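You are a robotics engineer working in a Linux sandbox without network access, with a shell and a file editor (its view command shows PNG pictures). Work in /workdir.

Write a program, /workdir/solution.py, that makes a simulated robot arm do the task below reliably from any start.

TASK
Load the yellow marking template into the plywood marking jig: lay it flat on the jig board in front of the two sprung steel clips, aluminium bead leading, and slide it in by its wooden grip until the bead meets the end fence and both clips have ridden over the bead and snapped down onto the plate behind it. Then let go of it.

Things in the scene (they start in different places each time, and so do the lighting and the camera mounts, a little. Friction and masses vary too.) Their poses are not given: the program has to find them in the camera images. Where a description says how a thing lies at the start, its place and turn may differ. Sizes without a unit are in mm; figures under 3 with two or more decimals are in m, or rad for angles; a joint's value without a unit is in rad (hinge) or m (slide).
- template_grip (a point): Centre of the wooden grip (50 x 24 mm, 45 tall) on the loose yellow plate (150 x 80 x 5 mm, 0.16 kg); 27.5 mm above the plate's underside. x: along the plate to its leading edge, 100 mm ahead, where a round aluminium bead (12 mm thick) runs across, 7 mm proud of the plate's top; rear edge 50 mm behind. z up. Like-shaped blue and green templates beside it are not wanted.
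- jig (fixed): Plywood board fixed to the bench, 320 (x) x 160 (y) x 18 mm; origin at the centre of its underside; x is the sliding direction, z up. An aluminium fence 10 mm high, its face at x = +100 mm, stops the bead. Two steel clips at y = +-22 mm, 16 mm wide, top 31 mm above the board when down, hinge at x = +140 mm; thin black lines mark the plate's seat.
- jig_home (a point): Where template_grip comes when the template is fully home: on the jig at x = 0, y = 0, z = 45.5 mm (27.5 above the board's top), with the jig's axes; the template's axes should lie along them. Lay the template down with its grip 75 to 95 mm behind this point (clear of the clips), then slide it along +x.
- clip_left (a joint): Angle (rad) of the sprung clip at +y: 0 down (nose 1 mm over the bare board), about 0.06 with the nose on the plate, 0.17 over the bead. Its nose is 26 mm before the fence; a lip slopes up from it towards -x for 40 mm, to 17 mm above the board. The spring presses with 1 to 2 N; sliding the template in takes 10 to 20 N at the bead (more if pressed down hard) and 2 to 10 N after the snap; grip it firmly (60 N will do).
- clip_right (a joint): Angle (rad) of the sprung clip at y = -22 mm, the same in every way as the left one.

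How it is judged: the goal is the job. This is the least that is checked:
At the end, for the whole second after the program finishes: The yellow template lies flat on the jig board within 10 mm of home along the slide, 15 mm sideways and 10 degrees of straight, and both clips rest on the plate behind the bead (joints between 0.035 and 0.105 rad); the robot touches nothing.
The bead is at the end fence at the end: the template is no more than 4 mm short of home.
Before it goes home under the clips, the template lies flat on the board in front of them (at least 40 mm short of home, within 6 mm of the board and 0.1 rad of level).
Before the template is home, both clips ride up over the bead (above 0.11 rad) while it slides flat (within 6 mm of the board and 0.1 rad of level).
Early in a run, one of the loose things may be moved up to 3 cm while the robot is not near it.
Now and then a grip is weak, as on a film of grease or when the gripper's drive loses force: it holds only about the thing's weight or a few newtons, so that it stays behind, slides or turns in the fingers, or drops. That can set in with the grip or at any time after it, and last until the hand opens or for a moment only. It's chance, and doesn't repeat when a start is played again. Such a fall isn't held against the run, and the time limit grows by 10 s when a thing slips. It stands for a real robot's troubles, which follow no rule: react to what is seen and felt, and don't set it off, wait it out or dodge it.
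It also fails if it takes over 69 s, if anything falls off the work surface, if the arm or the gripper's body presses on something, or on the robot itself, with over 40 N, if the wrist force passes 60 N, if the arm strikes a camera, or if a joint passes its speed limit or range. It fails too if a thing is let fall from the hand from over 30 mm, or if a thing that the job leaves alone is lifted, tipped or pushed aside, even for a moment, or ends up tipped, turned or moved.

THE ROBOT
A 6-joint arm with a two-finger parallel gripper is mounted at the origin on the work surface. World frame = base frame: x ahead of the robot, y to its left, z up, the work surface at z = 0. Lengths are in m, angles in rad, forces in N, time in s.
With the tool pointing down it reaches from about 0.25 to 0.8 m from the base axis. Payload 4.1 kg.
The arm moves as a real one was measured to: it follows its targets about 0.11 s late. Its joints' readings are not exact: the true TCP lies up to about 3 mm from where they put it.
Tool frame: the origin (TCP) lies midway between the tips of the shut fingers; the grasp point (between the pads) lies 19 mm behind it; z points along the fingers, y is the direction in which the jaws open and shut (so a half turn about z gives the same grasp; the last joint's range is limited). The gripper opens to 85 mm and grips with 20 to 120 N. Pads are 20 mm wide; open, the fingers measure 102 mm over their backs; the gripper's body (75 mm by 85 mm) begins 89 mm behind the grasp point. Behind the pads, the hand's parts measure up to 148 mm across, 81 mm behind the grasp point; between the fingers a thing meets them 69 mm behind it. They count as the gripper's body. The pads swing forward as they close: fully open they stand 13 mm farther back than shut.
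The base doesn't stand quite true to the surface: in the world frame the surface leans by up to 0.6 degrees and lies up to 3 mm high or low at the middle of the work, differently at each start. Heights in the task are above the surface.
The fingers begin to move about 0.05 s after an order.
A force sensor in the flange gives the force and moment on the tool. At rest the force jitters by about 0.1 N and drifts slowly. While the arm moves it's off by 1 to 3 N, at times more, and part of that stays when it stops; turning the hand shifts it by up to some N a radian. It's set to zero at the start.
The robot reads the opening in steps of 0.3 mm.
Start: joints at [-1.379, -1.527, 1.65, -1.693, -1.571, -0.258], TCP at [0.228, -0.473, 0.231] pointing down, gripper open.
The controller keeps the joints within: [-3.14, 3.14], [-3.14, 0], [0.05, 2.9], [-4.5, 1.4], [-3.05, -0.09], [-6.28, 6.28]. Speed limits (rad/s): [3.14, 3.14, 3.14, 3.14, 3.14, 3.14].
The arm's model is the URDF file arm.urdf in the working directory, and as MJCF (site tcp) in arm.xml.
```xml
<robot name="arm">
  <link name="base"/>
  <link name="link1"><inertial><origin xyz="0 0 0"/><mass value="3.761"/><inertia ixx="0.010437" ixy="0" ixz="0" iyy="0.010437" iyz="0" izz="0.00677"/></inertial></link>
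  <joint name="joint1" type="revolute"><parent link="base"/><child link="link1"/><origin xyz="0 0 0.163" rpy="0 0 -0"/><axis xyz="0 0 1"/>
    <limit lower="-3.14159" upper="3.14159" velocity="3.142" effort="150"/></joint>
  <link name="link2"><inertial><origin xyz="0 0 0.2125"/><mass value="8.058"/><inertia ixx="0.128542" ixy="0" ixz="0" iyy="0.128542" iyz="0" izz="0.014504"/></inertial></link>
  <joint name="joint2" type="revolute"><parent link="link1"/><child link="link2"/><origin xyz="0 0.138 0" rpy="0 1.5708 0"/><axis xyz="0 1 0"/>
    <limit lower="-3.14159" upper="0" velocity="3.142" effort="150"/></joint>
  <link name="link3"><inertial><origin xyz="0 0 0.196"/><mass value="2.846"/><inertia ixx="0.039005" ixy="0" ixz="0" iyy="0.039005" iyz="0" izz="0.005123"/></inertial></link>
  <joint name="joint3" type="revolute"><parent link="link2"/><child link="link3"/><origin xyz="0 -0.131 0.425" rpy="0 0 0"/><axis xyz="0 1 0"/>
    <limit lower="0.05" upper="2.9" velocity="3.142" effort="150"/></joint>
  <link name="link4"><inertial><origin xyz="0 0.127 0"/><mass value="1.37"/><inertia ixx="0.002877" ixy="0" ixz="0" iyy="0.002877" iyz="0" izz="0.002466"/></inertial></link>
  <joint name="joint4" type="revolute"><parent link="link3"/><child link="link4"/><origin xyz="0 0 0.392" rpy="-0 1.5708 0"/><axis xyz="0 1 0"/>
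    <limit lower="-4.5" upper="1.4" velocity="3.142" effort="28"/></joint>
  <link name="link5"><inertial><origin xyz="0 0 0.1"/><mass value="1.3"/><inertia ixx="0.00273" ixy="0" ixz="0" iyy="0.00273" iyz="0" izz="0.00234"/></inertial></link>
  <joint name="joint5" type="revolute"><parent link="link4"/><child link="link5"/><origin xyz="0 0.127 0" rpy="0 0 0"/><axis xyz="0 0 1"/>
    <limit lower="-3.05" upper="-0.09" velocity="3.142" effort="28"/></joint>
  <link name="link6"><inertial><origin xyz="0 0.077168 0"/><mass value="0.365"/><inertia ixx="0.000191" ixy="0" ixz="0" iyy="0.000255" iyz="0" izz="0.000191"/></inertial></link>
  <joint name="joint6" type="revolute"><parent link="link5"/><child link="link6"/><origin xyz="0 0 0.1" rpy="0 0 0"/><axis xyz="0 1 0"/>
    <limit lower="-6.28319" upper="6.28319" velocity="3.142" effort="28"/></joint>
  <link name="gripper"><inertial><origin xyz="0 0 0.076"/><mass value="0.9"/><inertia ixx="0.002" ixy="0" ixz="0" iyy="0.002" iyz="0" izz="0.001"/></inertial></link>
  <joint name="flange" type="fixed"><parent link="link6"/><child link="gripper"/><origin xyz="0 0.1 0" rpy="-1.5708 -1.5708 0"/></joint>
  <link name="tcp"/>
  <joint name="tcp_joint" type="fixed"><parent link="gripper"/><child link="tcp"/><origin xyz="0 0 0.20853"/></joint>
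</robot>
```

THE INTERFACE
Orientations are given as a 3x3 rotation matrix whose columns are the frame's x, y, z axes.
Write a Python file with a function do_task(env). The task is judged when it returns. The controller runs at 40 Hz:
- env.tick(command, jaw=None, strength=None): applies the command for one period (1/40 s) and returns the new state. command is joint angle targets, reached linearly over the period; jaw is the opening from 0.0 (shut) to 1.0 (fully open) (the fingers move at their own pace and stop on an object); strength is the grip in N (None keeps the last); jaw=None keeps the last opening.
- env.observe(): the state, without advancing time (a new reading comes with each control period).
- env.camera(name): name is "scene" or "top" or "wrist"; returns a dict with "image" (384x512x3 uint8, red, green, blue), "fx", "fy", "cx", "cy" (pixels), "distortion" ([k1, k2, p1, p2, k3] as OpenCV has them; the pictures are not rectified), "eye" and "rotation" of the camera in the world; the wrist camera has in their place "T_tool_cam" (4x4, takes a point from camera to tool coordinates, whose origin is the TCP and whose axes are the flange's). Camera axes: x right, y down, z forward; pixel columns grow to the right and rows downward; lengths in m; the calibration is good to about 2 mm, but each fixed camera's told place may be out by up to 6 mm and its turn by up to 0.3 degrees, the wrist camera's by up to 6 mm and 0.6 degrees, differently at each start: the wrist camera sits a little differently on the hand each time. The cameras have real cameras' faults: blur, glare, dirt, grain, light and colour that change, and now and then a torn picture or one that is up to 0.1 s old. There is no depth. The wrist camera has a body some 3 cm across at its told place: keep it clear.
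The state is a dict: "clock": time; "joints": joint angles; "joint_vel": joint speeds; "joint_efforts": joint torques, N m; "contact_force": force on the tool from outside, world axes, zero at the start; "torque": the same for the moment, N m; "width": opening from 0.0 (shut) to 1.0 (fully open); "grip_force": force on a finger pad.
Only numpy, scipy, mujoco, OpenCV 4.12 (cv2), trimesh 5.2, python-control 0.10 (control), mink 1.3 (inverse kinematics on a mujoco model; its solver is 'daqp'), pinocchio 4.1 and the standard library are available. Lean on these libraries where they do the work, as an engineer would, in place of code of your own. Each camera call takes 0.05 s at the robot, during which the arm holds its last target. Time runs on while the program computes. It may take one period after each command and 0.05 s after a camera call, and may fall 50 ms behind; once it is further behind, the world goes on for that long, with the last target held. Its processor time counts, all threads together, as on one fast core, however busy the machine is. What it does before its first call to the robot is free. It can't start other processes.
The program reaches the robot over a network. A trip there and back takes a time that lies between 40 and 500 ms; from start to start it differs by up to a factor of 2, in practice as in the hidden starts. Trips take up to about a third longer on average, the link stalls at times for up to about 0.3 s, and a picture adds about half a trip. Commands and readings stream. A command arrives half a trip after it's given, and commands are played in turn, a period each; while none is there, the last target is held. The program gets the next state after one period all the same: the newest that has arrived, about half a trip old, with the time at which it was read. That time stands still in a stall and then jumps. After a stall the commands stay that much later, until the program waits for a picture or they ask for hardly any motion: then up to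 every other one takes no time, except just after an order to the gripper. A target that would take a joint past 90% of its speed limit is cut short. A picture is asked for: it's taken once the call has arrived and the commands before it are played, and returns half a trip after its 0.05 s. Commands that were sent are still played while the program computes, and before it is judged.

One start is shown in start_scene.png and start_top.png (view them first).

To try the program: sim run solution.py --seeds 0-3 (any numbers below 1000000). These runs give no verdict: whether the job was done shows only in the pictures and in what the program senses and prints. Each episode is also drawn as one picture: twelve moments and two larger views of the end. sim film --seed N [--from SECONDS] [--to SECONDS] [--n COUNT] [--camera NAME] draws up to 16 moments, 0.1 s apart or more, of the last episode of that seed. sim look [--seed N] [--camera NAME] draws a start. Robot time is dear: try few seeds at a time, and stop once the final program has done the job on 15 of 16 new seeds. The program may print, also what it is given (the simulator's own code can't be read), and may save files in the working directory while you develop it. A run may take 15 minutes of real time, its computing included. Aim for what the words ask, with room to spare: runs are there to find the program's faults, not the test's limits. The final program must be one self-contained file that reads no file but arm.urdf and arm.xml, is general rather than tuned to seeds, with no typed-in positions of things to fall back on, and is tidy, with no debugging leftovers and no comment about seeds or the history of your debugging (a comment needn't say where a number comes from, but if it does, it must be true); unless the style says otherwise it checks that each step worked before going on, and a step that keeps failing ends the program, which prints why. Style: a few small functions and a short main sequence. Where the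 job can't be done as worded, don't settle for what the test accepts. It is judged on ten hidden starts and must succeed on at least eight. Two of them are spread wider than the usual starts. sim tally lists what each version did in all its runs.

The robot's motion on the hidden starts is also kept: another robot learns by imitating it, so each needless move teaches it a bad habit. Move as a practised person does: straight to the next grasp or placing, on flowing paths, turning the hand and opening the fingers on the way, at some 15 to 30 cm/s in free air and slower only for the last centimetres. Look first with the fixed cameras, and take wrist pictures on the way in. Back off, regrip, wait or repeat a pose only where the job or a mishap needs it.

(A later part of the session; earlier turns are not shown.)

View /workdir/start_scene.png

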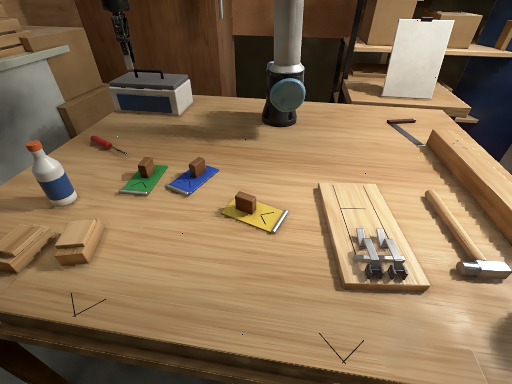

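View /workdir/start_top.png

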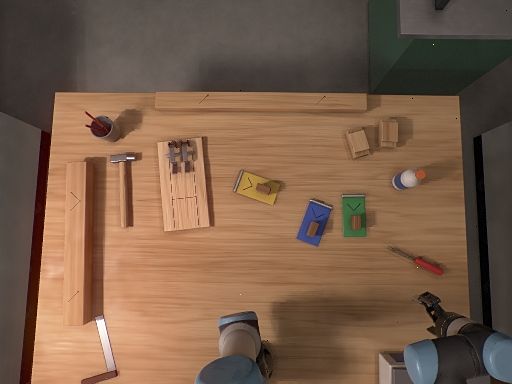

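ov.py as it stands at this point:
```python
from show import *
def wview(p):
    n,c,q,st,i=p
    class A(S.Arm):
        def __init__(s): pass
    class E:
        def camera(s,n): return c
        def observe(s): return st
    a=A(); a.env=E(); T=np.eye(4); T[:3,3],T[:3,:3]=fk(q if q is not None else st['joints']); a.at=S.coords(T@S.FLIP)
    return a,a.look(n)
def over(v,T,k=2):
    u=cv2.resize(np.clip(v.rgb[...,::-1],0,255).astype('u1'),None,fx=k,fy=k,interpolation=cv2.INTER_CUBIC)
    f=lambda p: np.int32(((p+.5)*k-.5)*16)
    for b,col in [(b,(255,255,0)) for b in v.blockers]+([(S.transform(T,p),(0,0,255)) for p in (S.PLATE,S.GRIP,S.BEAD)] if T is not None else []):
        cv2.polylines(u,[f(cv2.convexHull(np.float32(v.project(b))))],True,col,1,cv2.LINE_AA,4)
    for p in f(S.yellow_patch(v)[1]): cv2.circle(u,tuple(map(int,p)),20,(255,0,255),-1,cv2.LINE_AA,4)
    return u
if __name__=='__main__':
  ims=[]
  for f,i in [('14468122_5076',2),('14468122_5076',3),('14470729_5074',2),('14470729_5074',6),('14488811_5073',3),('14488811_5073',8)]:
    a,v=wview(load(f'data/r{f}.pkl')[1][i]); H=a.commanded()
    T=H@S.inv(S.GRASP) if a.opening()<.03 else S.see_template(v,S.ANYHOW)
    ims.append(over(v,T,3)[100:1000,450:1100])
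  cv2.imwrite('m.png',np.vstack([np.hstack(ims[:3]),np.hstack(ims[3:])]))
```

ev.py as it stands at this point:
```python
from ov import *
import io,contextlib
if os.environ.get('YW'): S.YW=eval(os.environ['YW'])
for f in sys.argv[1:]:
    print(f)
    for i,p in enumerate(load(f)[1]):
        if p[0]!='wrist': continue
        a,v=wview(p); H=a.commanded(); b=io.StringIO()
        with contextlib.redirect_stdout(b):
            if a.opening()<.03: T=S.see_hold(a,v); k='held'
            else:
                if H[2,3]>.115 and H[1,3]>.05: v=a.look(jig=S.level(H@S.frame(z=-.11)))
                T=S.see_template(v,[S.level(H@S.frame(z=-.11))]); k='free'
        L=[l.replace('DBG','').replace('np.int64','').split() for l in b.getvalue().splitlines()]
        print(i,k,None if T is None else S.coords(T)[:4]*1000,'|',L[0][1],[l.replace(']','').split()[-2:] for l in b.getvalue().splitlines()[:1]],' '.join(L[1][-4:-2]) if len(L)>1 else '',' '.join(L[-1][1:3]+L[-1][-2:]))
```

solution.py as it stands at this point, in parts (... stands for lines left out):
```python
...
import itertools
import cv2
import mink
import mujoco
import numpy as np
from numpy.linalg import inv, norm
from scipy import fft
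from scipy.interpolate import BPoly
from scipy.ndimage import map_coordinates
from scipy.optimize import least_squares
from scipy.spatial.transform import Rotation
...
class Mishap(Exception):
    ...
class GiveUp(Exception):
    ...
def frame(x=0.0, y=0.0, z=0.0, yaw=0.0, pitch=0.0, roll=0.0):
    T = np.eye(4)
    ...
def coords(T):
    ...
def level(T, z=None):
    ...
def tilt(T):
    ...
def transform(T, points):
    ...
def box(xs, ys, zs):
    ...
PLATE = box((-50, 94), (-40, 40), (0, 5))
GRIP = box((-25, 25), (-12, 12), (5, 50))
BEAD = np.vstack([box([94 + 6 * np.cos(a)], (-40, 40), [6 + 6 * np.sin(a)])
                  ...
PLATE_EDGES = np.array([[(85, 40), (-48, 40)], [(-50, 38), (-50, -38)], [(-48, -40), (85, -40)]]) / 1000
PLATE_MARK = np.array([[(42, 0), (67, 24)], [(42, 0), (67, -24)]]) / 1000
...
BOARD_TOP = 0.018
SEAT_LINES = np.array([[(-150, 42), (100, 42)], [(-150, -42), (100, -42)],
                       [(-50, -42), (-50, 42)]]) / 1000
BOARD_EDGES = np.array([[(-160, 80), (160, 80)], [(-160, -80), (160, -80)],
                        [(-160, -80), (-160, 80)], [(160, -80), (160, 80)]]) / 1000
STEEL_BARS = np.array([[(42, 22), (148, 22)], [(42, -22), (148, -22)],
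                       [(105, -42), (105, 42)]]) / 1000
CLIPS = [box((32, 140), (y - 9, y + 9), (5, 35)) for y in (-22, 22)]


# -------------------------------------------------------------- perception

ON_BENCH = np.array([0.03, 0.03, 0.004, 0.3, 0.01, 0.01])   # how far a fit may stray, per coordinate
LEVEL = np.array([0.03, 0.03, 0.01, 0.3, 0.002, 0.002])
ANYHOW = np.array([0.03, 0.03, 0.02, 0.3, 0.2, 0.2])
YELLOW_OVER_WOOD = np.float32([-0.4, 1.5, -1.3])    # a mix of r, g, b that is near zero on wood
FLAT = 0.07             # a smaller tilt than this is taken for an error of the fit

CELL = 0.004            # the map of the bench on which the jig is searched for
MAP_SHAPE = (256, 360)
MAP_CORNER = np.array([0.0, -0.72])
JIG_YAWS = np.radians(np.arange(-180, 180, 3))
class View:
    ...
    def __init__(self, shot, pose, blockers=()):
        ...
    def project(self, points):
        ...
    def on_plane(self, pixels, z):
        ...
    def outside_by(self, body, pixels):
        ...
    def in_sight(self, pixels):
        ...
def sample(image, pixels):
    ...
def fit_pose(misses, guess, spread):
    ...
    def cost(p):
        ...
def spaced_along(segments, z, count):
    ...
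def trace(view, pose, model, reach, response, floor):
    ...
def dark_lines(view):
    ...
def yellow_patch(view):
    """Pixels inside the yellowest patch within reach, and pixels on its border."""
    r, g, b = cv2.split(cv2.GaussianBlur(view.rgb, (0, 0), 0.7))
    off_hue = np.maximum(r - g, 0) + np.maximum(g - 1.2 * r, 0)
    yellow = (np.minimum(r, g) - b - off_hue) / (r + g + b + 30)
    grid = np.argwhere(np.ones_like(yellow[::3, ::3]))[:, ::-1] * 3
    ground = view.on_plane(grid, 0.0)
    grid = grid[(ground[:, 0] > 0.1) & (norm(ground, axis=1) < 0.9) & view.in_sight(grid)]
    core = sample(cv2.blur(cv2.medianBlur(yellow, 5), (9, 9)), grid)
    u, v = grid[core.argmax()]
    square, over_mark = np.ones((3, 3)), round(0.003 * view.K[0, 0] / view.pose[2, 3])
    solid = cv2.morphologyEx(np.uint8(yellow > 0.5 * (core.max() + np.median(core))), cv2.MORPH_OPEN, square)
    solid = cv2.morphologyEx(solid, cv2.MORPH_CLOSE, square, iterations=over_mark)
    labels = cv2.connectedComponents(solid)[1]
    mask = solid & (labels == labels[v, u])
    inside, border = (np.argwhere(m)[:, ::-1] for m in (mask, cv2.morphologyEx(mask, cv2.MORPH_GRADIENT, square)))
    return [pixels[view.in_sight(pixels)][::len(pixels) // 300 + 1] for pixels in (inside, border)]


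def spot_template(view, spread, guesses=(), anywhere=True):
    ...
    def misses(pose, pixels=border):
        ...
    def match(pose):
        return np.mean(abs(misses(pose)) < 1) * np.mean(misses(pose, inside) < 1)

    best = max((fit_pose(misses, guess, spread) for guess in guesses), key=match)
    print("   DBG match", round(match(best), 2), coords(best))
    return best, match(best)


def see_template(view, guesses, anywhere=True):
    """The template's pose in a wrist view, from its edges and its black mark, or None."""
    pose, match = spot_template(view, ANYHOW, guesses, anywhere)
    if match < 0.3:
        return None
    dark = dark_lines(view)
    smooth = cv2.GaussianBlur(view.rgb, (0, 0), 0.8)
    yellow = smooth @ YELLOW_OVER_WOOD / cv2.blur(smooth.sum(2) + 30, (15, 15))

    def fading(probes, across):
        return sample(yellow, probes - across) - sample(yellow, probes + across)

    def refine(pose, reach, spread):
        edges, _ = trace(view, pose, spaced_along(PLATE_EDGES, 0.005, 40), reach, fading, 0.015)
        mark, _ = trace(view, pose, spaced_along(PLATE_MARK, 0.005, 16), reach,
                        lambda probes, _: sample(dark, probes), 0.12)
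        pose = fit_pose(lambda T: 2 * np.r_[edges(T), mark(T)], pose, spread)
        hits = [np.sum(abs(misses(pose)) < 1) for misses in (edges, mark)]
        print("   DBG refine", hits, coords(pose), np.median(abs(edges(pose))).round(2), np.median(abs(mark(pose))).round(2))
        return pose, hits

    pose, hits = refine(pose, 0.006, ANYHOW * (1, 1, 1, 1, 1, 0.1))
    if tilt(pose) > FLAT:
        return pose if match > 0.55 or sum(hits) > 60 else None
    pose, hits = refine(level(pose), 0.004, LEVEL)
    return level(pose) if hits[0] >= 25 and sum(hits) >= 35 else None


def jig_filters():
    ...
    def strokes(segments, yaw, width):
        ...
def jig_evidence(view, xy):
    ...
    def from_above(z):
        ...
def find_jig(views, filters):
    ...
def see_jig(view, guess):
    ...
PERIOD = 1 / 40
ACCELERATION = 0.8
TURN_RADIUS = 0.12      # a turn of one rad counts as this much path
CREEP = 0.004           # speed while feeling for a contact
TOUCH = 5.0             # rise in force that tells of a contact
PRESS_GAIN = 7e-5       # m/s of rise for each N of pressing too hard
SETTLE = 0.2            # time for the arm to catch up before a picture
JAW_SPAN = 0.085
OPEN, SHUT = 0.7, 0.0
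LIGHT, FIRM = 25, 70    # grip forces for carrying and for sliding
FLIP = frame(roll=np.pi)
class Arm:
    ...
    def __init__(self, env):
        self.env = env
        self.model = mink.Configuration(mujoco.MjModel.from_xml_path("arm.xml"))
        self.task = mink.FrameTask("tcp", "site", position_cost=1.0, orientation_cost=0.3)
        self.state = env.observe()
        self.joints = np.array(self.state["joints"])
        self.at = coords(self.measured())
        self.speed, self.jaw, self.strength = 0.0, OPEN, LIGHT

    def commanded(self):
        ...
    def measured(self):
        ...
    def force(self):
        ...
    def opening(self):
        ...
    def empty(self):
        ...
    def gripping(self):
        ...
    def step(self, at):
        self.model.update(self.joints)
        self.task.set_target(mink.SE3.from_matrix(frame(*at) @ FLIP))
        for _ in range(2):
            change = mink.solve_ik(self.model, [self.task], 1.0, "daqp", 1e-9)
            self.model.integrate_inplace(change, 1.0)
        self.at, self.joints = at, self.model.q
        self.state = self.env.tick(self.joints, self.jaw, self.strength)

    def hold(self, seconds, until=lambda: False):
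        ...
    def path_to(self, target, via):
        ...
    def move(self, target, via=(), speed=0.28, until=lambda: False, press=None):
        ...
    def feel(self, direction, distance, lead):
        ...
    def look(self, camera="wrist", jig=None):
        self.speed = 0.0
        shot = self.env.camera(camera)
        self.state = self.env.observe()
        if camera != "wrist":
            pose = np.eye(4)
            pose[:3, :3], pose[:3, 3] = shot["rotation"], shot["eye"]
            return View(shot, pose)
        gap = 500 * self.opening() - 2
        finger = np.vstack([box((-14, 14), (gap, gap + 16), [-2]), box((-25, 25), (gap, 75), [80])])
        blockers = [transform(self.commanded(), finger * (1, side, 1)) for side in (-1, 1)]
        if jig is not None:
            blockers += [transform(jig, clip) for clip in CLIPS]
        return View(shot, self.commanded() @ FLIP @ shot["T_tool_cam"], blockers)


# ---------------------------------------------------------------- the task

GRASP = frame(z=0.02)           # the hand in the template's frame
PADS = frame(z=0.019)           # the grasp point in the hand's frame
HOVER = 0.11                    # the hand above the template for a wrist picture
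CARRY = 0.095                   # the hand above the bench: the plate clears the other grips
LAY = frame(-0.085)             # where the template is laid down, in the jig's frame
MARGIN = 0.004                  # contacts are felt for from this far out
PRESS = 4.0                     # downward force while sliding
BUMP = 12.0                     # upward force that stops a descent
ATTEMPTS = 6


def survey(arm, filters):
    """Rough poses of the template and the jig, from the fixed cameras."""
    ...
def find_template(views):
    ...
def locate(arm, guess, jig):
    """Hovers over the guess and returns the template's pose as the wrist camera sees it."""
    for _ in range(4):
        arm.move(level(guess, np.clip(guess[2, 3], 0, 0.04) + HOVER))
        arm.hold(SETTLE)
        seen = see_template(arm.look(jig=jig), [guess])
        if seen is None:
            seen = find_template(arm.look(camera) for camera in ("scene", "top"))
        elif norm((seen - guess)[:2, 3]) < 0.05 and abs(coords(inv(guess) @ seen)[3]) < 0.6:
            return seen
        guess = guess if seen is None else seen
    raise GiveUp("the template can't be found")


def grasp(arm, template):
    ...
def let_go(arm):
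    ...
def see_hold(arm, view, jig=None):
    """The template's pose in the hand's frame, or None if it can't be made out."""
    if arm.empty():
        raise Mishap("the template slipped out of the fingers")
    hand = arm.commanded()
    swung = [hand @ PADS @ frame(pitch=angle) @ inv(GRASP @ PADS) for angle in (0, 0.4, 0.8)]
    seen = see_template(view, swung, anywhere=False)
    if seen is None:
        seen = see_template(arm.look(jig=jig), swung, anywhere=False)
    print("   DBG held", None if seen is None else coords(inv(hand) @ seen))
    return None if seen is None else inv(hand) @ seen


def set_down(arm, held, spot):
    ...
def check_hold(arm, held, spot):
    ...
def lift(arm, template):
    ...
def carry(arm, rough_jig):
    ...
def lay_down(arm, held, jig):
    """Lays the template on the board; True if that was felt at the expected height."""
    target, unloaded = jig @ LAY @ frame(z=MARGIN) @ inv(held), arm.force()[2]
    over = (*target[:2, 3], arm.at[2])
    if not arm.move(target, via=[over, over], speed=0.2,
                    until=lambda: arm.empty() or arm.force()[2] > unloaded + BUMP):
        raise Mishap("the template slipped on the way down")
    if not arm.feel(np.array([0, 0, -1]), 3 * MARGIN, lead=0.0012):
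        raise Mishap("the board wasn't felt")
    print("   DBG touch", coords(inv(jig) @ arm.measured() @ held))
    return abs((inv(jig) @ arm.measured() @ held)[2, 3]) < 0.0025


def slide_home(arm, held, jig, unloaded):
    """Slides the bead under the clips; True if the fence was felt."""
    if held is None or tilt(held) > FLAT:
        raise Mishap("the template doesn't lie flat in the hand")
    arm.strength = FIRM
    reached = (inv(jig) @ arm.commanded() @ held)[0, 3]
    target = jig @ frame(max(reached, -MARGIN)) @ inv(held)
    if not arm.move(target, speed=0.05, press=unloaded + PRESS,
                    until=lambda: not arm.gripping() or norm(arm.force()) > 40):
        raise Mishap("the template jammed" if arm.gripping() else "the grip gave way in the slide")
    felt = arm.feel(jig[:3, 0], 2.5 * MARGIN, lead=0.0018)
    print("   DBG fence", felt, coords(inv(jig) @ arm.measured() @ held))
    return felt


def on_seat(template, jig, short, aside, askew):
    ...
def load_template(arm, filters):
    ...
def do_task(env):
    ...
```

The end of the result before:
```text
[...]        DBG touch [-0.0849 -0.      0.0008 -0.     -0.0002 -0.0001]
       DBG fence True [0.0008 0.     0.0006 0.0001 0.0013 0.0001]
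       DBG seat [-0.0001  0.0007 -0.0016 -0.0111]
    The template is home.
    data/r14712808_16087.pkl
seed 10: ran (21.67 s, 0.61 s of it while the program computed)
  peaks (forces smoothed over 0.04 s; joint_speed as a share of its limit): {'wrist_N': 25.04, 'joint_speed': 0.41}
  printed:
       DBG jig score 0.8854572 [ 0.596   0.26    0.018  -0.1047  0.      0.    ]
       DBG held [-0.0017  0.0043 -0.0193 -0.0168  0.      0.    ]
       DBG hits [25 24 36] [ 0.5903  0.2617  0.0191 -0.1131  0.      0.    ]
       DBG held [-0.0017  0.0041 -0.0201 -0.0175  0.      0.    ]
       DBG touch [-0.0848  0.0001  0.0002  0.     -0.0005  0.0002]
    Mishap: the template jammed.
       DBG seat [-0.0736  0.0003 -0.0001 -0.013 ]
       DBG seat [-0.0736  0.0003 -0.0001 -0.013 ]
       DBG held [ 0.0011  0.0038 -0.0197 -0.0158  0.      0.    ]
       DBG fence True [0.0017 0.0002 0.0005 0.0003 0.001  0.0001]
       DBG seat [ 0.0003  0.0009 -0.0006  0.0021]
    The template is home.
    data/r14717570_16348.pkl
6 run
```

```bash
cd /workdir; python3 show.py data/r14717570_16348.pkl 8 22 >/dev/null; cat > ov2.py <<'E'
from ov import *
ims=[]
for a_ in sys.argv[1:]:
    f,i=a_.split(':')
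    a,v=wview(load(glob.glob(f'data/r{f}*')[0])[1][int(i)]); H=a.commanded()
    if a.opening()<.03: T=S.see_hold(a,v); T=None if T is None else H@T
    else: T=S.see_template(v,[S.level(H@S.frame(z=-.11))])
    ims.append(over(v,T))
while len(ims)%2: ims.append(ims[0]*0)
cv2.imwrite('m.png',np.vstack([np.hstack(ims[i:i+2]) for i in range(0,len(ims),2)]))
E
python3 ov2.py 14696750:2 14696750:4 14712808:3 14701192:4
```

View /workdir/m.png

View /workdir/p.png

```text
   DBG match 0.18 [ 0.5339  0.009   0.0509 -2.1434  0.2561 -0.0617]
   DBG match 0.36 [ 0.5535  0.116  -0.0156 -0.2343  0.0194 -0.6841]
   DBG refine [np.int64(11), np.int64(0)] [ 0.5506  0.1165 -0.0151 -0.1065  0.1228 -0.6749] 0.26 nan
   DBG match 0.78 [ 0.5099 -0.038   0.074  -1.5857 -0.0105  0.1061]
   DBG refine [np.int64(48), np.int64(30)] [ 0.5104 -0.0379  0.0759 -1.5902 -0.016   0.0859] 0.22 0.38
   DBG held [ 0.0002 -0.0032 -0.0201  0.0158 -0.016   0.0859]
   DBG match 0.88 [0.5382 0.1748 0.0749 0.2569 0.0701 0.0046]
   DBG refine [np.int64(61), np.int64(32)] [0.5367 0.1745 0.0733 0.2548 0.0428 0.0012] 0.11 0.23
   DBG refine [np.int64(46), np.int64(32)] [ 0.5368  0.1746  0.0715  0.2532  0.0005 -0.0001] 0.28 0.19
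   DBG held [-0.0004  0.0019 -0.0235 -0.0086  0.     -0.    ]
numpy/_core/fromnumeric.py:3860: RuntimeWarning: Mean of empty slice.
  return _methods._mean(a, axis=axis, dtype=dtype,
numpy/_core/_methods.py:144: RuntimeWarning: invalid value encountered in scalar divide
  ret = ret.dtype.type(ret / rcount)
```

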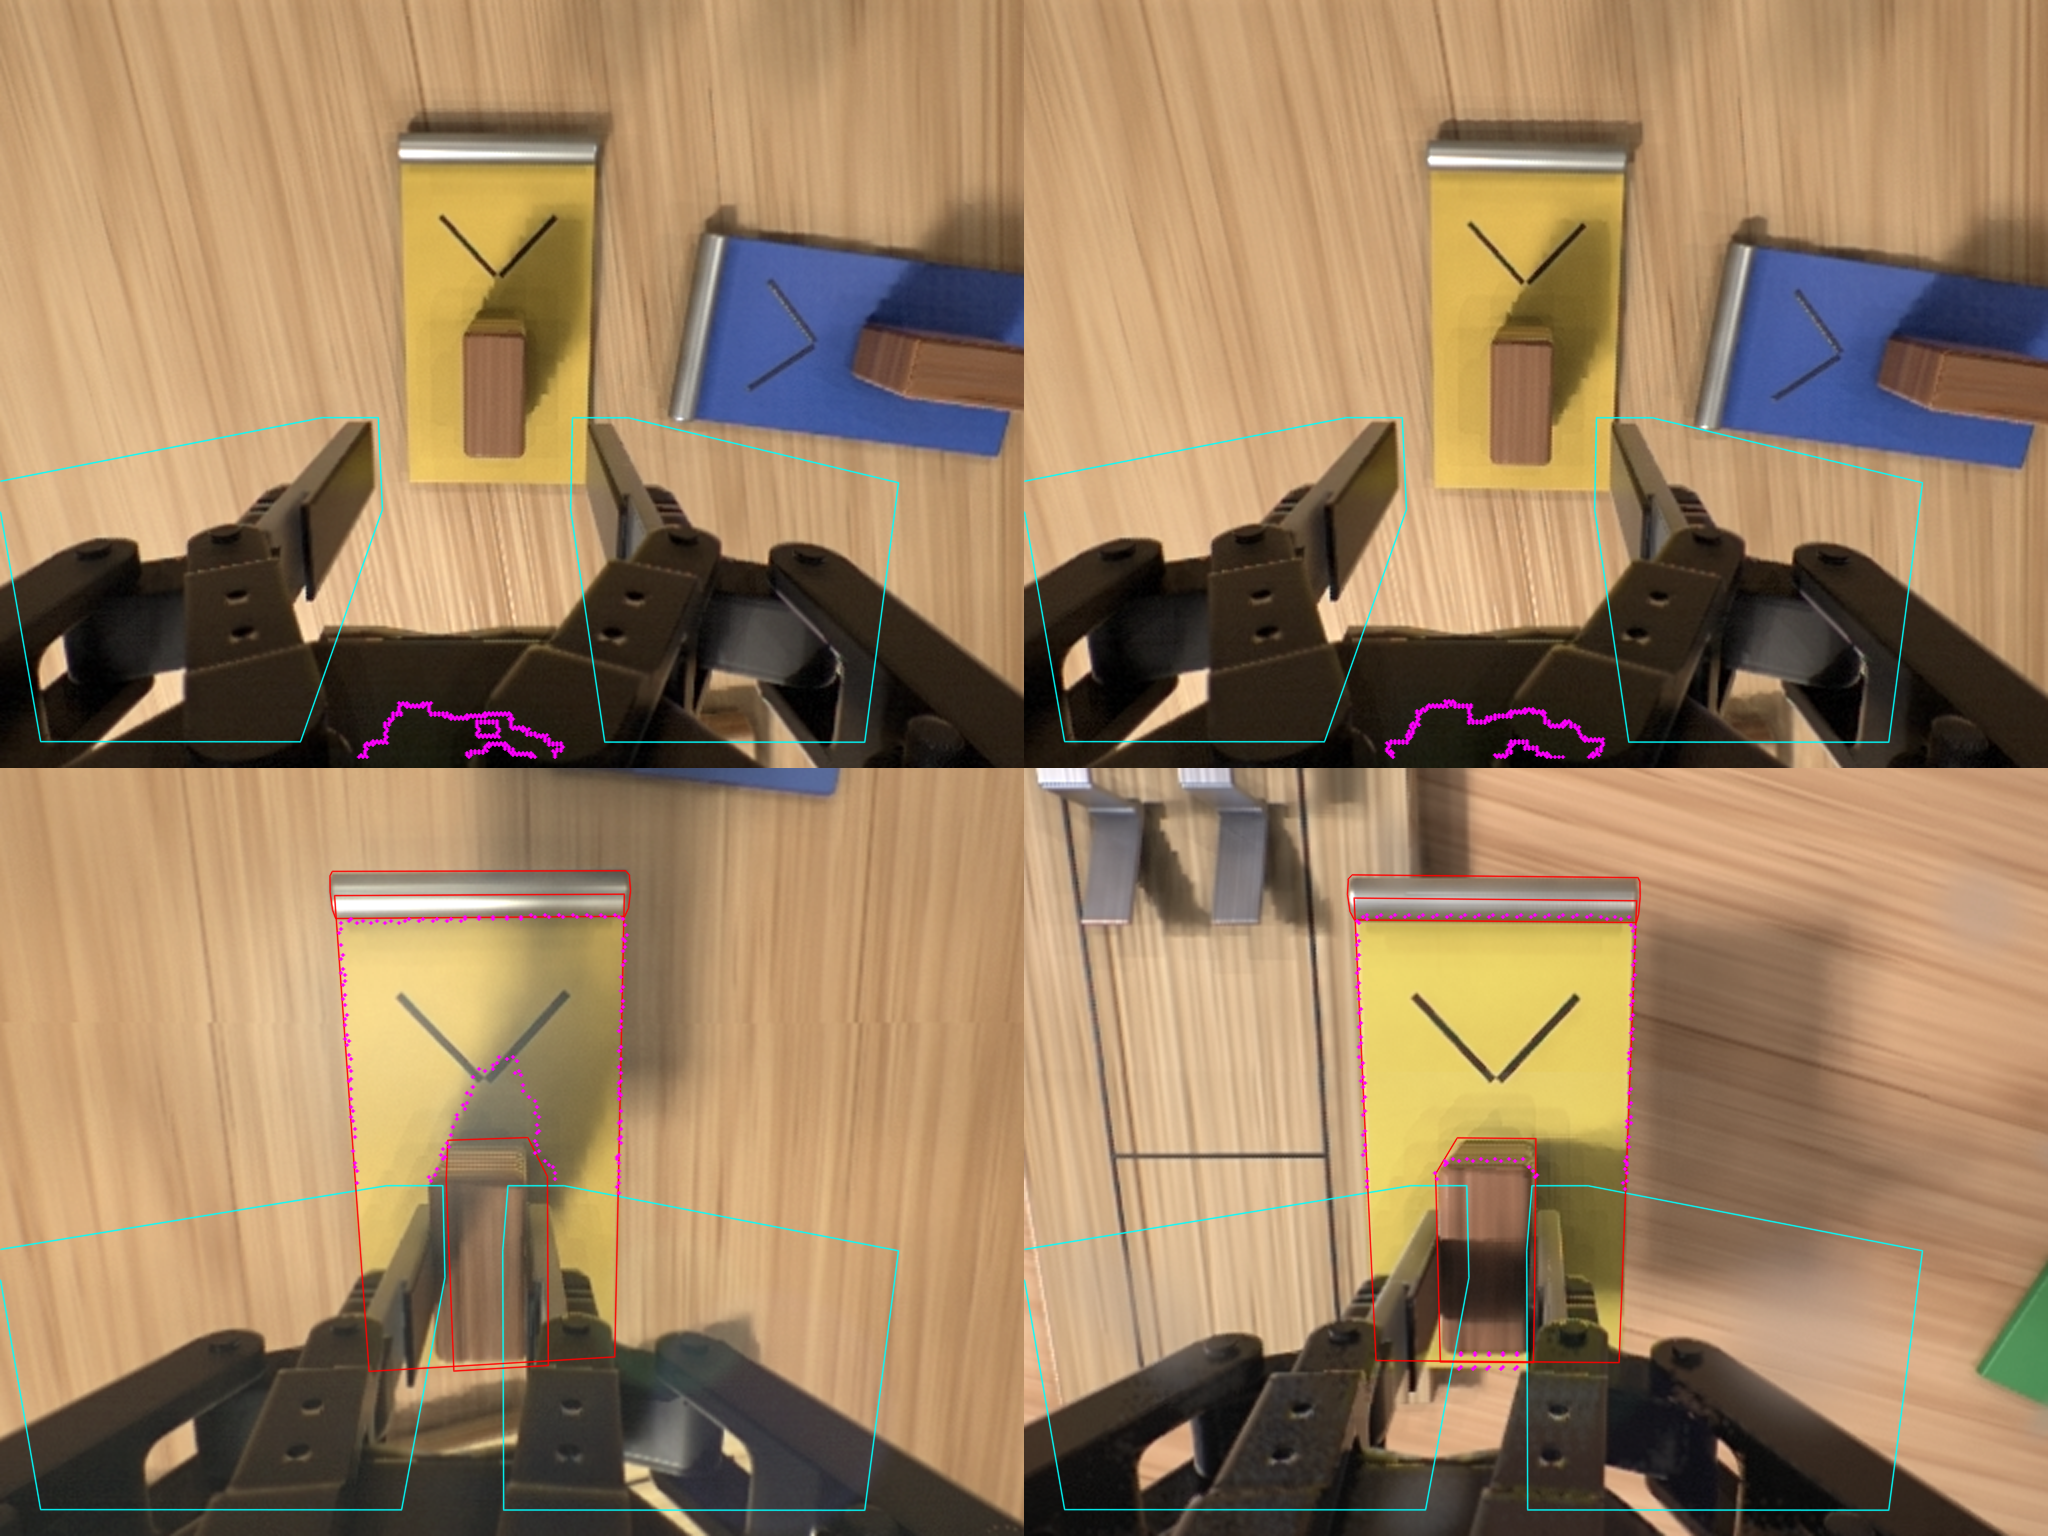

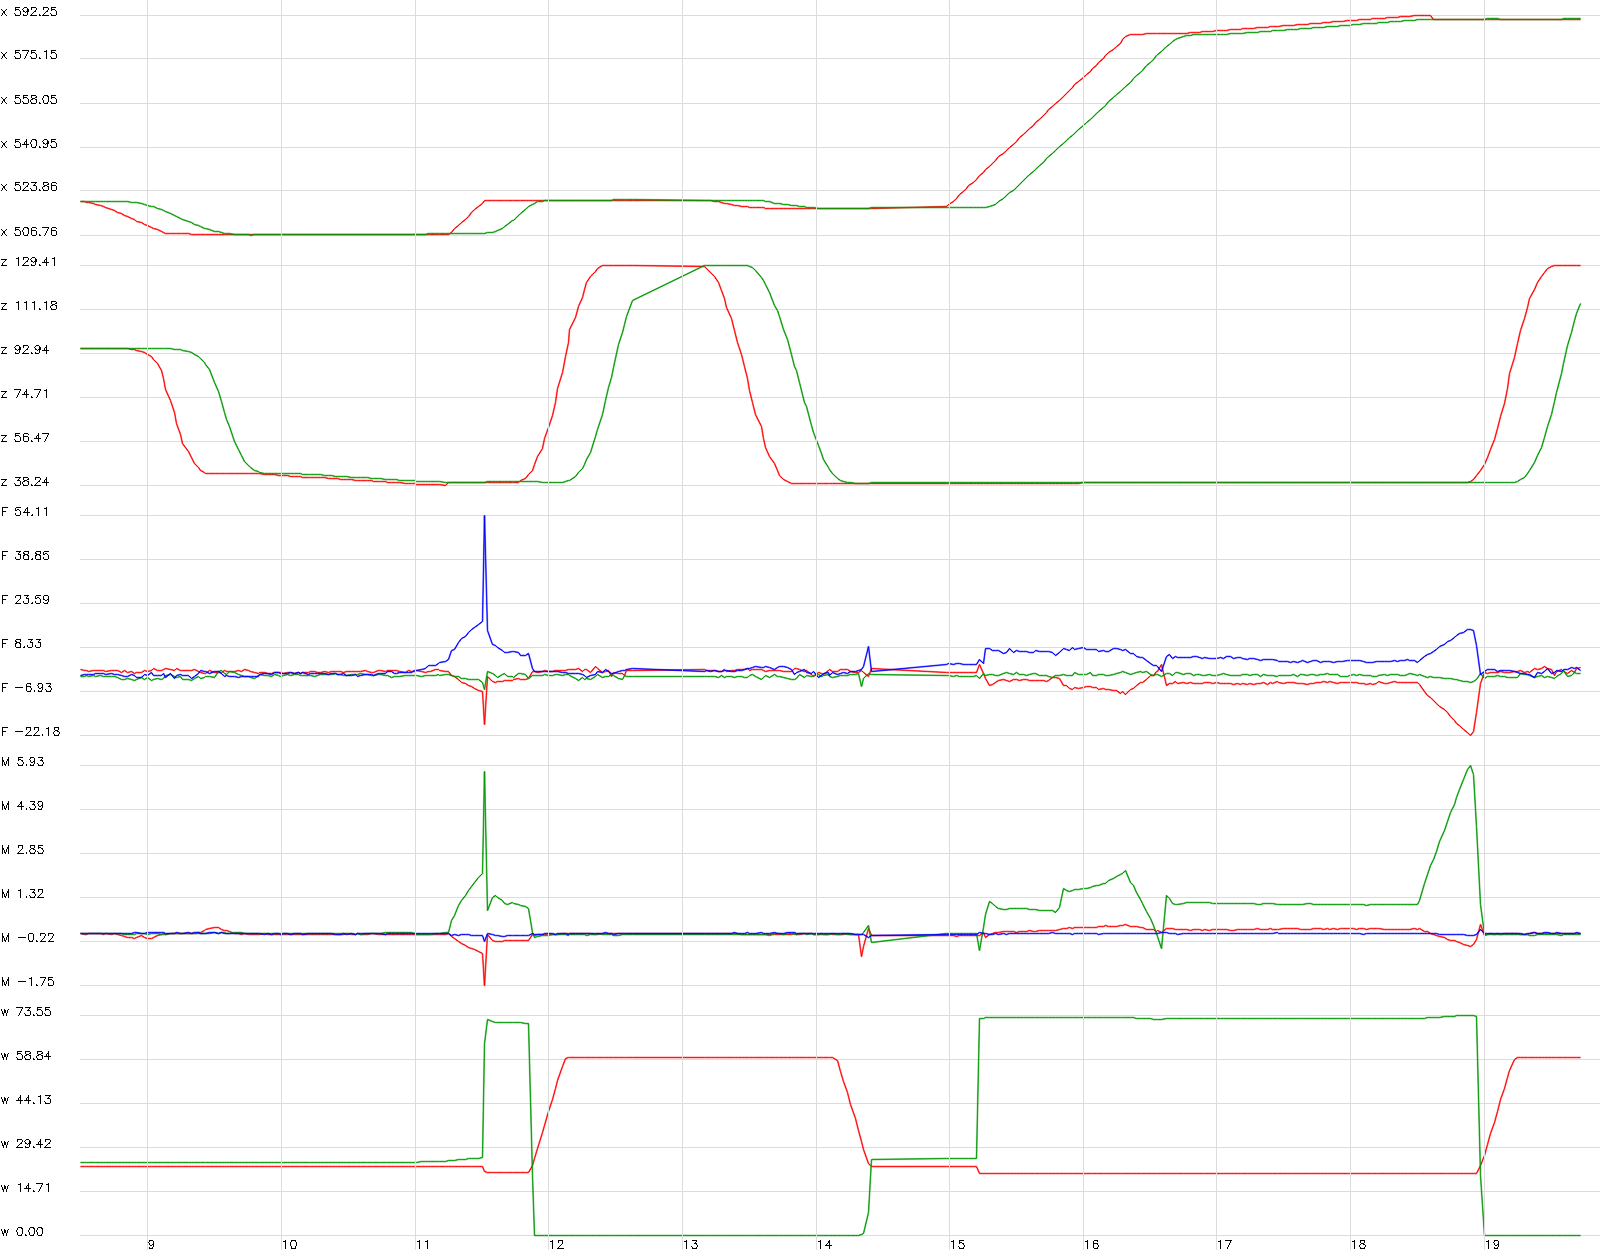

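```bash
cd /workdir; python3 - <<'E'
s=open('solution.py').read()
s=s.replace("yellow = (np.minimum(r, g) - b - off_hue) / (r + g + b + 30)","yellow = (np.minimum(r, g) - b - off_hue) / np.maximum(r + g + b + 30, 220)")
s=s.replace('''        blockers = [transform(self.commanded(), finger * (1, side, 1)) for side in (-1, 1)]
''','''        palm = box((-40, 40), (-90, 90), (88, 130))
        blockers = [transform(self.commanded(), part) for part in (finger, finger * (1, -1, 1), palm)]
''')
s=s.replace('''    return [pixels[view.in_sight(pixels)][::len(pixels) // 300 + 1] for pixels in (inside, border)]''','''    return [pixels[view.in_sight(pixels)][::len(pixels) // 400 + 1] for pixels in (inside, border)]''')
s=s.replace('def see_template(view, guesses, anywhere=True):','def see_template(view, spread, guesses, anywhere=True):').replace("spot_template(view, ANYHOW, guesses, anywhere)","spot_template(view, spread, guesses, anywhere)")
s=s.replace('''    pose, hits = refine(pose, 0.006, ANYHOW * (1, 1, 1, 1, 1, 0.1))
''','''    pose, hits = refine(pose, 0.006, spread)
''')
s=s.replace("see_template(arm.look(jig=jig), [guess])","see_template(arm.look(jig=jig), ANYHOW, [guess])").replace(", swung, anywhere",", IN_HAND, swung, anywhere")
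s=s.replace("YELLOW_OVER_WOOD = ","IN_HAND = np.array([0.03, 0.03, 0.02, 0.05, 0.2, 0.002])\nYELLOW_OVER_WOOD = ")
s=s.replace('''        self.speed, self.jaw, self.strength = 0.0, OPEN, LIGHT
''','''        self.speed, self.jaw, self.strength, self.squeeze = 0.0, OPEN, LIGHT, LIGHT
''').replace('''        self.state = self.env.tick(self.joints, self.jaw, self.strength)
''','''        self.squeeze = min(self.squeeze + 2, self.strength)     # a sudden squeeze jolts the wrist
        self.state = self.env.tick(self.joints, self.jaw, self.squeeze)
''')
s=s.replace('''MARGIN = 0.004                  # contacts are felt for from this far out
''','''BOARD_MARGIN = 0.004            # the board and the fence are felt for from this far out
FENCE_MARGIN = 0.003
''').replace("max(reached, -MARGIN)","max(reached, -FENCE_MARGIN)").replace("2.5 * MARGIN","3 * FENCE_MARGIN").replace("+ MARGIN","+ BOARD_MARGIN").replace("z=MARGIN","z=BOARD_MARGIN").replace("3 * MARGIN","3 * BOARD_MARGIN")
open('solution.py','w').write(s)
E
cat > ev.py <<'E'
from ov import *
import io,contextlib,re
for f in sys.argv[1:]:
    log,P=load(f); g=np.array([(l[2]['clock'],l[2]['grip_force'],l[2]['width']*85) for l in log])
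    k=(g[:,2]>15)&(g[:,2]<24)&(g[:,1]<18); print(f,'low grip at',g[k,0].round(1)[:12])
    for i,p in enumerate(P):
        if p[0]!='wrist': continue
        a,v=wview(p); H=a.commanded(); b=io.StringIO()
        if a.empty(): continue
        with contextlib.redirect_stdout(b):
            if a.opening()<.03: T=S.see_hold(a,v); k='held'
            else:
                if i==len(P)-1 and H[1,3]>.05: v=a.look(jig=S.level(H@S.frame(z=-.11)))
                T=S.see_template(v,S.ANYHOW,[S.level(H@S.frame(z=-.11))]); k='free'
        L=[[float(x) for x in re.findall(r'-?\d+\.?\d*(?:e-?\d+)?|nan',l.replace('np.int64',''))] for l in b.getvalue().splitlines()]
        print(' ',i,k,None if T is None else (S.coords(T)[:4]*1000).round(1),'| m',L[0][0],np.round(L[0][-2:],2),*[(l[:2],np.round(l[6:8],3).tolist(),l[8:]) for l in L[1:3] if len(l)>8])
E
python3 ev.py data/r146* data/r147* data/r1458* data/r14488* data/r14470*
```

```text
data/r14696750_14492.pkl low grip at []
  2 free [  537.3   -79.4    -3.3 -1740.2] | m 0.93 [-0.04 -0.01] ([60.0, 32.0], [0.026, 0.004], [0.14, 0.12]) ([60.0, 32.0], [0.0, 0.0], [0.16, 0.13])
  4 free [  537.2   -79.6    -3.5 -1740. ] | m 0.93 [-0.02 -0.01] ([58.0, 32.0], [0.037, -0.016], [0.11, 0.13]) ([58.0, 32.0], [0.0, -0.0], [0.17, 0.13])
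  6 free [  537.2   -79.4    -3.4 -1738.4] | m 0.93 [-0.01 -0.01] ([59.0, 32.0], [0.01, 0.02], [0.1, 0.11]) ([59.0, 32.0], [0.0, 0.0], [0.11, 0.11])
  8 free [  537.2   -79.5    -3.7 -1739.4] | m 0.93 [-0.03 -0.  ] ([58.0, 32.0], [0.025, -0.022], [0.11, 0.16]) ([59.0, 32.0], [0.0, -0.0], [0.13, 0.15])
data/r14701192_14494.pkl low grip at [4.3]
  2 free [ 385.3 -248.1    1.4 -968.7] | m 0.61 [0.11 0.  ] ([51.0, 7.0], [0.01, -0.006], [0.07, 0.08]) ([56.0, 32.0], [0.0, -0.0], [0.06, 0.16])
  3 held [  0.9   1.8 -20.8 -14.7] | m 0.86 [-0.02  0.  ] ([44.0, 32.0], [-0.004, 0.0], [0.09, 0.22]) ([43.0, 32.0], [-0.0, 0.0], [0.09, 0.21])
  4 held [ -0.4   1.8 -23.9  -7.8] | m 0.87 [-0.  0.] ([44.0, 32.0], [0.05, -0.0], [0.08, 0.24]) ([42.0, 32.0], [0.0, -0.0], [0.24, 0.26])
  5 free [561.5 297.3  19.6 264.3] | m 0.84 [-0.  0.] ([56.0, 16.0], [0.022, -0.005], [0.05, 0.08]) ([56.0, 16.0], [0.0, -0.0], [0.08, 0.1])
data/r14702400_14493.pkl low grip at [5.2]
  2 free [ 494.  -252.1    2.1 1099.9] | m 1.0 [0.01 0.  ] ([56.0, 32.0], [-0.004, 0.009], [0.07, 0.13]) ([58.0, 32.0], [-0.0, 0.0], [0.08, 0.13])
  3 held [  0.1   1.7 -19.8  -1.3] | m 0.96 [-0.02  0.  ] ([42.0, 32.0], [0.006, 0.0], [0.09, 0.17]) ([42.0, 32.0], [0.0, 0.0], [0.09, 0.16])
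  4 held [  0.2   1.4 -20.1  -0.6] | m 0.88 [-0.05  0.  ] ([44.0, 32.0], [-0.018, -0.0], [0.16, 0.22]) ([42.0, 32.0], [-0.0, -0.0], [0.17, 0.18])
  5 free [537.  233.3  23.4 -60.4] | m 0.9 [-0.04  0.  ] ([57.0, 15.0], [0.004, -0.015], [0.07, 0.06]) ([56.0, 17.0], [0.0, -0.0], [0.06, 0.04])
data/r14702572_14491.pkl low grip at [4.8]
  2 free [ 586.  -322.3    8.4 2093.9] | m 1.0 [-0.02  0.01] ([58.0, 32.0], [-0.002, 0.006], [0.12, 0.14]) ([58.0, 32.0], [-0.0, 0.0], [0.1, 0.15])
  3 held [ -0.2  -1.3 -19.9   6.3] | m 0.88 [-0.02 -0.  ] ([42.0, 32.0], [-0.007, 0.0], [0.14, 0.15]) ([42.0, 32.0], [-0.0, 0.0], [0.18, 0.15])
  4 held [ -0.1  -1.3 -19.9   3.5] | m 0.8 [-0.05  0.  ] ([43.0, 32.0], [-0.016, 0.001], [0.15, 0.21]) ([42.0, 32.0], [-0.0, 0.0], [0.18, 0.18])
  5 free [516.6 208.3  25.5  18.4] | m 0.74 [-0.03  0.01] ([57.0, 16.0], [0.008, 0.037], [0.11, 0.09]) ([56.0, 17.0], [0.0, 0.0], [0.13, 0.14])
data/r14712808_16087.pkl low grip at [9.4]
  2 free [  513.5   -37.7     1.3 -1605.1] | m 0.76 [-0.   -0.01] ([54.0, 32.0], [0.005, 0.002], [0.09, 0.16]) ([54.0, 32.0], [0.0, 0.0], [0.1, 0.16])
  3 held [ -0.   -2.8 -19.4  10.7] | m 0.77 [-0.03  0.  ] ([43.0, 32.0], [-0.005, 0.0], [0.07, 0.15]) ([42.0, 32.0], [-0.0, 0.0], [0.06, 0.14])
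  4 free [  509.3   -37.6     1.2 -1566.9] | m 0.81 [0.06 0.1 ] ([57.0, 32.0], [-0.004, 0.02], [0.05, 0.07]) ([57.0, 32.0], [-0.0, 0.0], [0.05, 0.08])
  5 held [  0.1  -2.7 -19.7  11. ] | m 0.75 [-0.05  0.  ] ([43.0, 32.0], [-0.016, 0.001], [0.05, 0.12]) ([43.0, 32.0], [-0.0, 0.0], [0.11, 0.12])
  6 held [ -0.1  -3.1 -19.8  16.3] | m 0.98 [0.05 0.01] ([43.0, 32.0], [0.02, 0.011], [0.08, 0.12]) ([42.0, 32.0], [0.0, 0.0], [0.15, 0.16])
  7 free [550.8 164.9  17.6 253.7] | m 0.7 [0.02 0.02] ([56.0, 16.0], [0.019, -0.033], [0.1, 0.07]) ([56.0, 16.0], [0.0, -0.0], [0.11, 0.17])
data/r14717570_16348.pkl low grip at [14.4]
  2 free [ 467.8 -255.3    0.3  699. ] | m 0.99 [-0.01  0.02] ([55.0, 32.0], [-0.006, 0.008], [0.05, 0.12]) ([56.0, 32.0], [-0.0, 0.0], [0.06, 0.1])
  3 held [ -1.7   4.3 -19.9 -17.2] | m 0.9 [ 0.02 -0.01] ([42.0, 32.0], [0.02, -0.006], [0.1, 0.2]) ([41.0, 32.0], [0.0, 0.0], [0.17, 0.24])
  4 held [ -1.6   4.3 -20.7 -19.8] | m 0.97 [ 0. -0.] ([42.0, 32.0], [-0.006, -0.0], [0.15, 0.19]) ([42.0, 32.0], [-0.0, -0.0], [0.16, 0.2])
  5 free [ 517.3  270.4   18.6 -128.4] | m 0.91 [-0.05  0.01] ([55.0, 32.0], [0.002, -0.004], [0.09, 0.14]) ([55.0, 32.0], [0.0, -0.0], [0.09, 0.13])
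  6 held [  1.2   3.8 -20.1 -15.6] | m 0.88 [-0.04  0.  ] ([44.0, 32.0], [-0.007, -0.0], [0.15, 0.2]) ([44.0, 32.0], [-0.0, -0.0], [0.19, 0.18])
  7 free [ 590.9  262.5   17.9 -109.3] | m 0.74 [-0.03  0.  ] ([56.0, 16.0], [-0.019, -0.024], [0.08, 0.15]) ([58.0, 16.0], [-0.0, -0.0], [0.1, 0.14])
data/r14581055_10874.pkl low grip at [4.7]
  2 free [  574.1  -266.8     0.5 -3014.5] | m 0.9 [-0.05  0.02] ([46.0, 32.0], [-0.01, 0.03], [0.11, 0.15]) ([46.0, 32.0], [-0.0, 0.0], [0.11, 0.14])
  3 held [  0.1   0.1 -21.6   0.4] | m 0.88 [-0.04  0.  ] ([44.0, 32.0], [0.0, 0.0], [0.09, 0.16]) ([42.0, 32.0], [-0.0, -0.0], [0.09, 0.2])
  4 held [  0.2  -0.2 -20.6   1.8] | m 0.9 [-0.  0.] ([44.0, 32.0], [0.029, -0.0], [0.09, 0.17]) ([42.0, 32.0], [0.0, -0.0], [0.17, 0.19])
  5 free [476.2 301.6  19.8 145.7] | m 0.8 [0.02 0.01] ([56.0, 17.0], [0.0, -0.045], [0.07, 0.1]) ([56.0, 16.0], [-0.0, -0.0], [0.1, 0.19])
data/r14582393_10869.pkl low grip at [ 5.  15.3]
  2 free [  552.7  -105.2     1.9 -2265.8] | m 0.96 [-0.04 -0.01] ([58.0, 32.0], [0.008, 0.009], [0.08, 0.07]) ([59.0, 32.0], [0.0, 0.0], [0.09, 0.08])
  3 held [  0.4   4.1 -20.4 -16.5] | m 0.87 [-0.02  0.  ] ([44.0, 32.0], [-0.006, 0.0], [0.1, 0.2]) ([43.0, 32.0], [-0.0, 0.0], [0.11, 0.23])
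  4 held [  0.3   3.9 -20.3 -13.2] | m 0.85 [0. 0.] ([41.0, 32.0], [0.004, -0.0], [0.09, 0.19]) ([43.0, 32.0], [0.0, -0.0], [0.11, 0.17])
  5 free [587.8 165.3  19.4 367.3] | m 0.76 [0.01 0.03] ([56.0, 15.0], [0.026, -0.011], [0.13, 0.1]) ([56.0, 16.0], [0.0, -0.0], [0.1, 0.1])
data/r14584014_10872.pkl low grip at [16.1]
  2 free [ 529.5  -69.1   -0.6 -143.4] | m 0.93 [-0.05 -0.01] ([58.0, 32.0], [-0.006, -0.06], [0.1, 0.11]) ([58.0, 32.0], [-0.0, -0.0], [0.11, 0.16])
  3 held [  0.4   0.  -21.9   3.6] | m 0.88 [-0.04  0.  ] ([44.0, 32.0], [-0.0, -0.0], [0.1, 0.19]) ([44.0, 32.0], [-0.0, -0.0], [0.13, 0.2])
  4 held [  0.4  -0.1 -22.    5.2] | m 0.88 [-0.03  0.  ] ([44.0, 32.0], [-0.01, -0.0], [0.14, 0.22]) ([44.0, 32.0], [-0.0, -0.0], [0.19, 0.21])
  5 free [ 608.2  190.2   14.7 -148.3] | m 0.85 [-0.03 -0.01] ([56.0, 17.0], [-0.004, -0.012], [0.07, 0.04]) ([57.0, 17.0], [-0.0, -0.0], [0.06, 0.05])
data/r14587120_10873.pkl low grip at []
  2 free [ 478.  -308.9   -2.1 1051.3] | m 1.0 [-0.02  0.  ] ([62.0, 32.0], [-0.015, -0.005], [0.09, 0.1]) ([62.0, 32.0], [-0.0, -0.0], [0.11, 0.12])
  3 held [ -4.3  -1.2 -23.7  -1.8] | m 0.99 [0.06 0.  ] ([41.0, 32.0], [0.094, 0.0], [0.08, 0.16])
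  4 held [ -4.3  -1.5 -24.7  -1.9] | m 0.98 [ 0.06 -0.  ] ([42.0, 32.0], [0.085, -0.0], [0.21, 0.2])
  5 free [ 442.7  276.5   16.3 -151.5] | m 0.9 [-0.05 -0.04] ([58.0, 32.0], [0.006, -0.048], [0.09, 0.11]) ([56.0, 32.0], [0.0, -0.0], [0.12, 0.17])
  6 held [  1.1  -0.9 -19.3   2.3] | m 0.97 [-0.02  0.  ] ([44.0, 32.0], [0.009, 0.0], [0.11, 0.21]) ([43.0, 32.0], [0.0, -0.0], [0.13, 0.19])
  7 held [  1.2  -0.7 -18.3   0.1] | m 0.99 [-0.02  0.  ] ([44.0, 32.0], [0.013, 0.0], [0.11, 0.17]) ([42.0, 32.0], [0.0, -0.0], [0.14, 0.19])
  8 free [ 527.6  265.    14.9 -155.6] | m 0.86 [-0.04  0.  ] ([58.0, 17.0], [0.003, -0.024], [0.18, 0.08]) ([58.0, 16.0], [0.0, -0.0], [0.21, 0.1])
data/r14488811_5073.pkl low grip at [ 7.8  7.8 10.4 10.6 10.7 10.7 10.7 10.8 10.8 10.8 10.8 10.8]
  2 free [  552.7  -105.2     1.9 -2265.9] | m 0.99 [-0.04 -0.  ] ([58.0, 32.0], [0.013, 0.007], [0.06, 0.2]) ([58.0, 32.0], [0.0, 0.0], [0.08, 0.2])
  3 held [  0.2   4.1 -19.8 -14.7] | m 0.87 [-0.04  0.  ] ([44.0, 32.0], [-0.008, 0.001], [0.08, 0.22]) ([43.0, 32.0], [-0.0, 0.0], [0.07, 0.21])
  4 held [  0.1   4.1 -20.  -14.8] | m 0.88 [-0.02  0.  ] ([43.0, 32.0], [-0.009, 0.0], [0.09, 0.22]) ([43.0, 32.0], [-0.0, 0.0], [0.11, 0.21])
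  5 free [  568.3   -98.4     2.1 -2272. ] | m 0.94 [-0.02  0.  ] ([52.0, 32.0], [0.006, 0.01], [0.1, 0.11]) ([52.0, 32.0], [0.0, 0.0], [0.1, 0.12])
  7 free [  570.6  -100.4     2.3 -2266.1] | m 0.98 [-0.04 -0.02] ([62.0, 32.0], [0.002, 0.019], [0.08, 0.11]) ([63.0, 32.0], [0.0, 0.0], [0.08, 0.13])
  8 held [  0.5   4.1 -17.8 -15. ] | m 0.87 [ 0.05 -0.  ] ([42.0, 32.0], [-0.015, -0.002], [0.09, 0.18]) ([43.0, 32.0], [-0.0, 0.0], [0.13, 0.2])
  9 held [  0.5   4.1 -17.9 -14.1] | m 0.82 [ 0.02 -0.  ] ([41.0, 32.0], [-0.01, -0.0], [0.1, 0.2]) ([43.0, 32.0], [-0.0, 0.0], [0.13, 0.2])
  10 free [  573.3  -103.3     2.4 -2300.7] | m 0.95 [-0.02 -0.01] ([57.0, 32.0], [0.008, -0.012], [0.07, 0.16]) ([57.0, 32.0], [0.0, -0.0], [0.07, 0.16])
  11 held [  0.    4.2 -18.8 -16.2] | m 0.86 [ 0.06 -0.  ] ([40.0, 32.0], [-0.003, -0.003], [0.15, 0.18]) ([40.0, 32.0], [-0.0, 0.0], [0.14, 0.15])
  12 held [  0.    4.1 -18.9 -15.6] | m 0.86 [ 0.08 -0.  ] ([40.0, 32.0], [-0.01, -0.003], [0.12, 0.16]) ([39.0, 32.0], [-0.0, -0.0], [0.1, 0.17])
  13 free [  575.9  -106.      2.6 -2337.1] | m 0.94 [-0.04 -0.01] ([57.0, 32.0], [0.004, -0.016], [0.06, 0.11]) ([57.0, 32.0], [0.0, -0.0], [0.07, 0.1])
data/r14470729_5074.pkl low grip at [26.3 29.3]
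  2 free [ 478.  -308.9   -2.4 1051.7] | m 0.91 [ 0.22 -0.02] ([60.0, 30.0], [0.002, 0.014], [0.1, 0.1]) ([64.0, 32.0], [-0.0, 0.0], [0.09, 0.14])
  4 free [ 477.8 -308.8   -2.1 1051.2] | m 1.0 [-0.03 -0.01] ([52.0, 32.0], [-0.002, -0.008], [0.08, 0.12]) ([52.0, 32.0], [-0.0, -0.0], [0.1, 0.11])
  5 held [ -0.   -0.9 -17.2   2.2] | m 0.98 [-0.01  0.  ] ([42.0, 32.0], [-0.004, 0.0], [0.09, 0.17]) ([42.0, 32.0], [-0.0, 0.0], [0.08, 0.15])
  6 held [  0.1  -0.8 -16.7  -1.2] | m 0.96 [-0.01  0.  ] ([42.0, 32.0], [-0.001, 0.0], [0.09, 0.18]) ([42.0, 32.0], [-0.0, 0.0], [0.12, 0.17])
  7 held [  0.1  -0.8 -16.7  -1.2] | m 0.97 [-0.02  0.  ] ([43.0, 32.0], [0.001, 0.0], [0.11, 0.18]) ([42.0, 32.0], [0.0, 0.0], [0.13, 0.17])
  8 free [ 444.7  276.    15.9 -145.1] | m 0.99 [-0.    0.01] ([57.0, 32.0], [0.001, -0.062], [0.09, 0.13]) ([58.0, 32.0], [0.0, -0.0], [0.1, 0.23])
  9 held [  0.7  -0.9 -20.4   5.7] | m 0.96 [-0.02  0.  ] ([44.0, 32.0], [0.001, 0.0], [0.11, 0.15]) ([43.0, 32.0], [0.0, -0.0], [0.09, 0.18])
  10 held [  0.7  -0.9 -20.6   6.1] | m 0.96 [0.04 0.01] ([43.0, 32.0], [0.002, 0.012], [0.12, 0.25]) ([43.0, 32.0], [0.0, -0.0], [0.13, 0.19])
  11 free [ 444.6  274.4   19.5 -140.3] | m 0.98 [-0.05 -0.  ] ([58.0, 32.0], [0.006, -0.046], [0.06, 0.1]) ([58.0, 32.0], [0.0, -0.0], [0.09, 0.11])
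  12 held [  0.3  -1.  -22.1   8.2] | m 0.95 [0.02 0.  ] ([43.0, 32.0], [0.008, -0.0], [0.12, 0.28]) ([43.0, 32.0], [0.0, -0.0], [0.13, 0.24])
  13 held [  0.3  -0.9 -22.2   6.4] | m 0.91 [-0.02  0.  ] ([44.0, 32.0], [0.008, 0.0], [0.13, 0.24]) ([43.0, 32.0], [0.0, -0.0], [0.15, 0.23])
  14 free [ 444.5  272.6   20.2 -125.4] | m 0.99 [-0.02  0.01] ([58.0, 32.0], [-0.002, -0.024], [0.1, 0.1]) ([58.0, 32.0], [-0.0, -0.0], [0.11, 0.11])
  15 held [  0.1  -0.9 -23.    9.2] | m 0.95 [0.04 0.02] ([43.0, 32.0], [0.021, 0.018], [0.16, 0.27]) ([43.0, 32.0], [0.0, -0.0], [0.17, 0.18])
  16 held [  0.   -0.8 -23.5   8.9] | m 0.91 [0.05 0.02] ([43.0, 32.0], [0.024, 0.021], [0.13, 0.25]) ([43.0, 32.0], [0.0, -0.0], [0.17, 0.19])
  17 free [ 443.8  270.7   18.6 -107.5] | m 1.0 [-0.01  0.02] ([57.0, 17.0], [-0.037, 0.043], [0.09, 0.07]) ([58.0, 16.0], [-0.0, 0.0], [0.11, 0.13])
```

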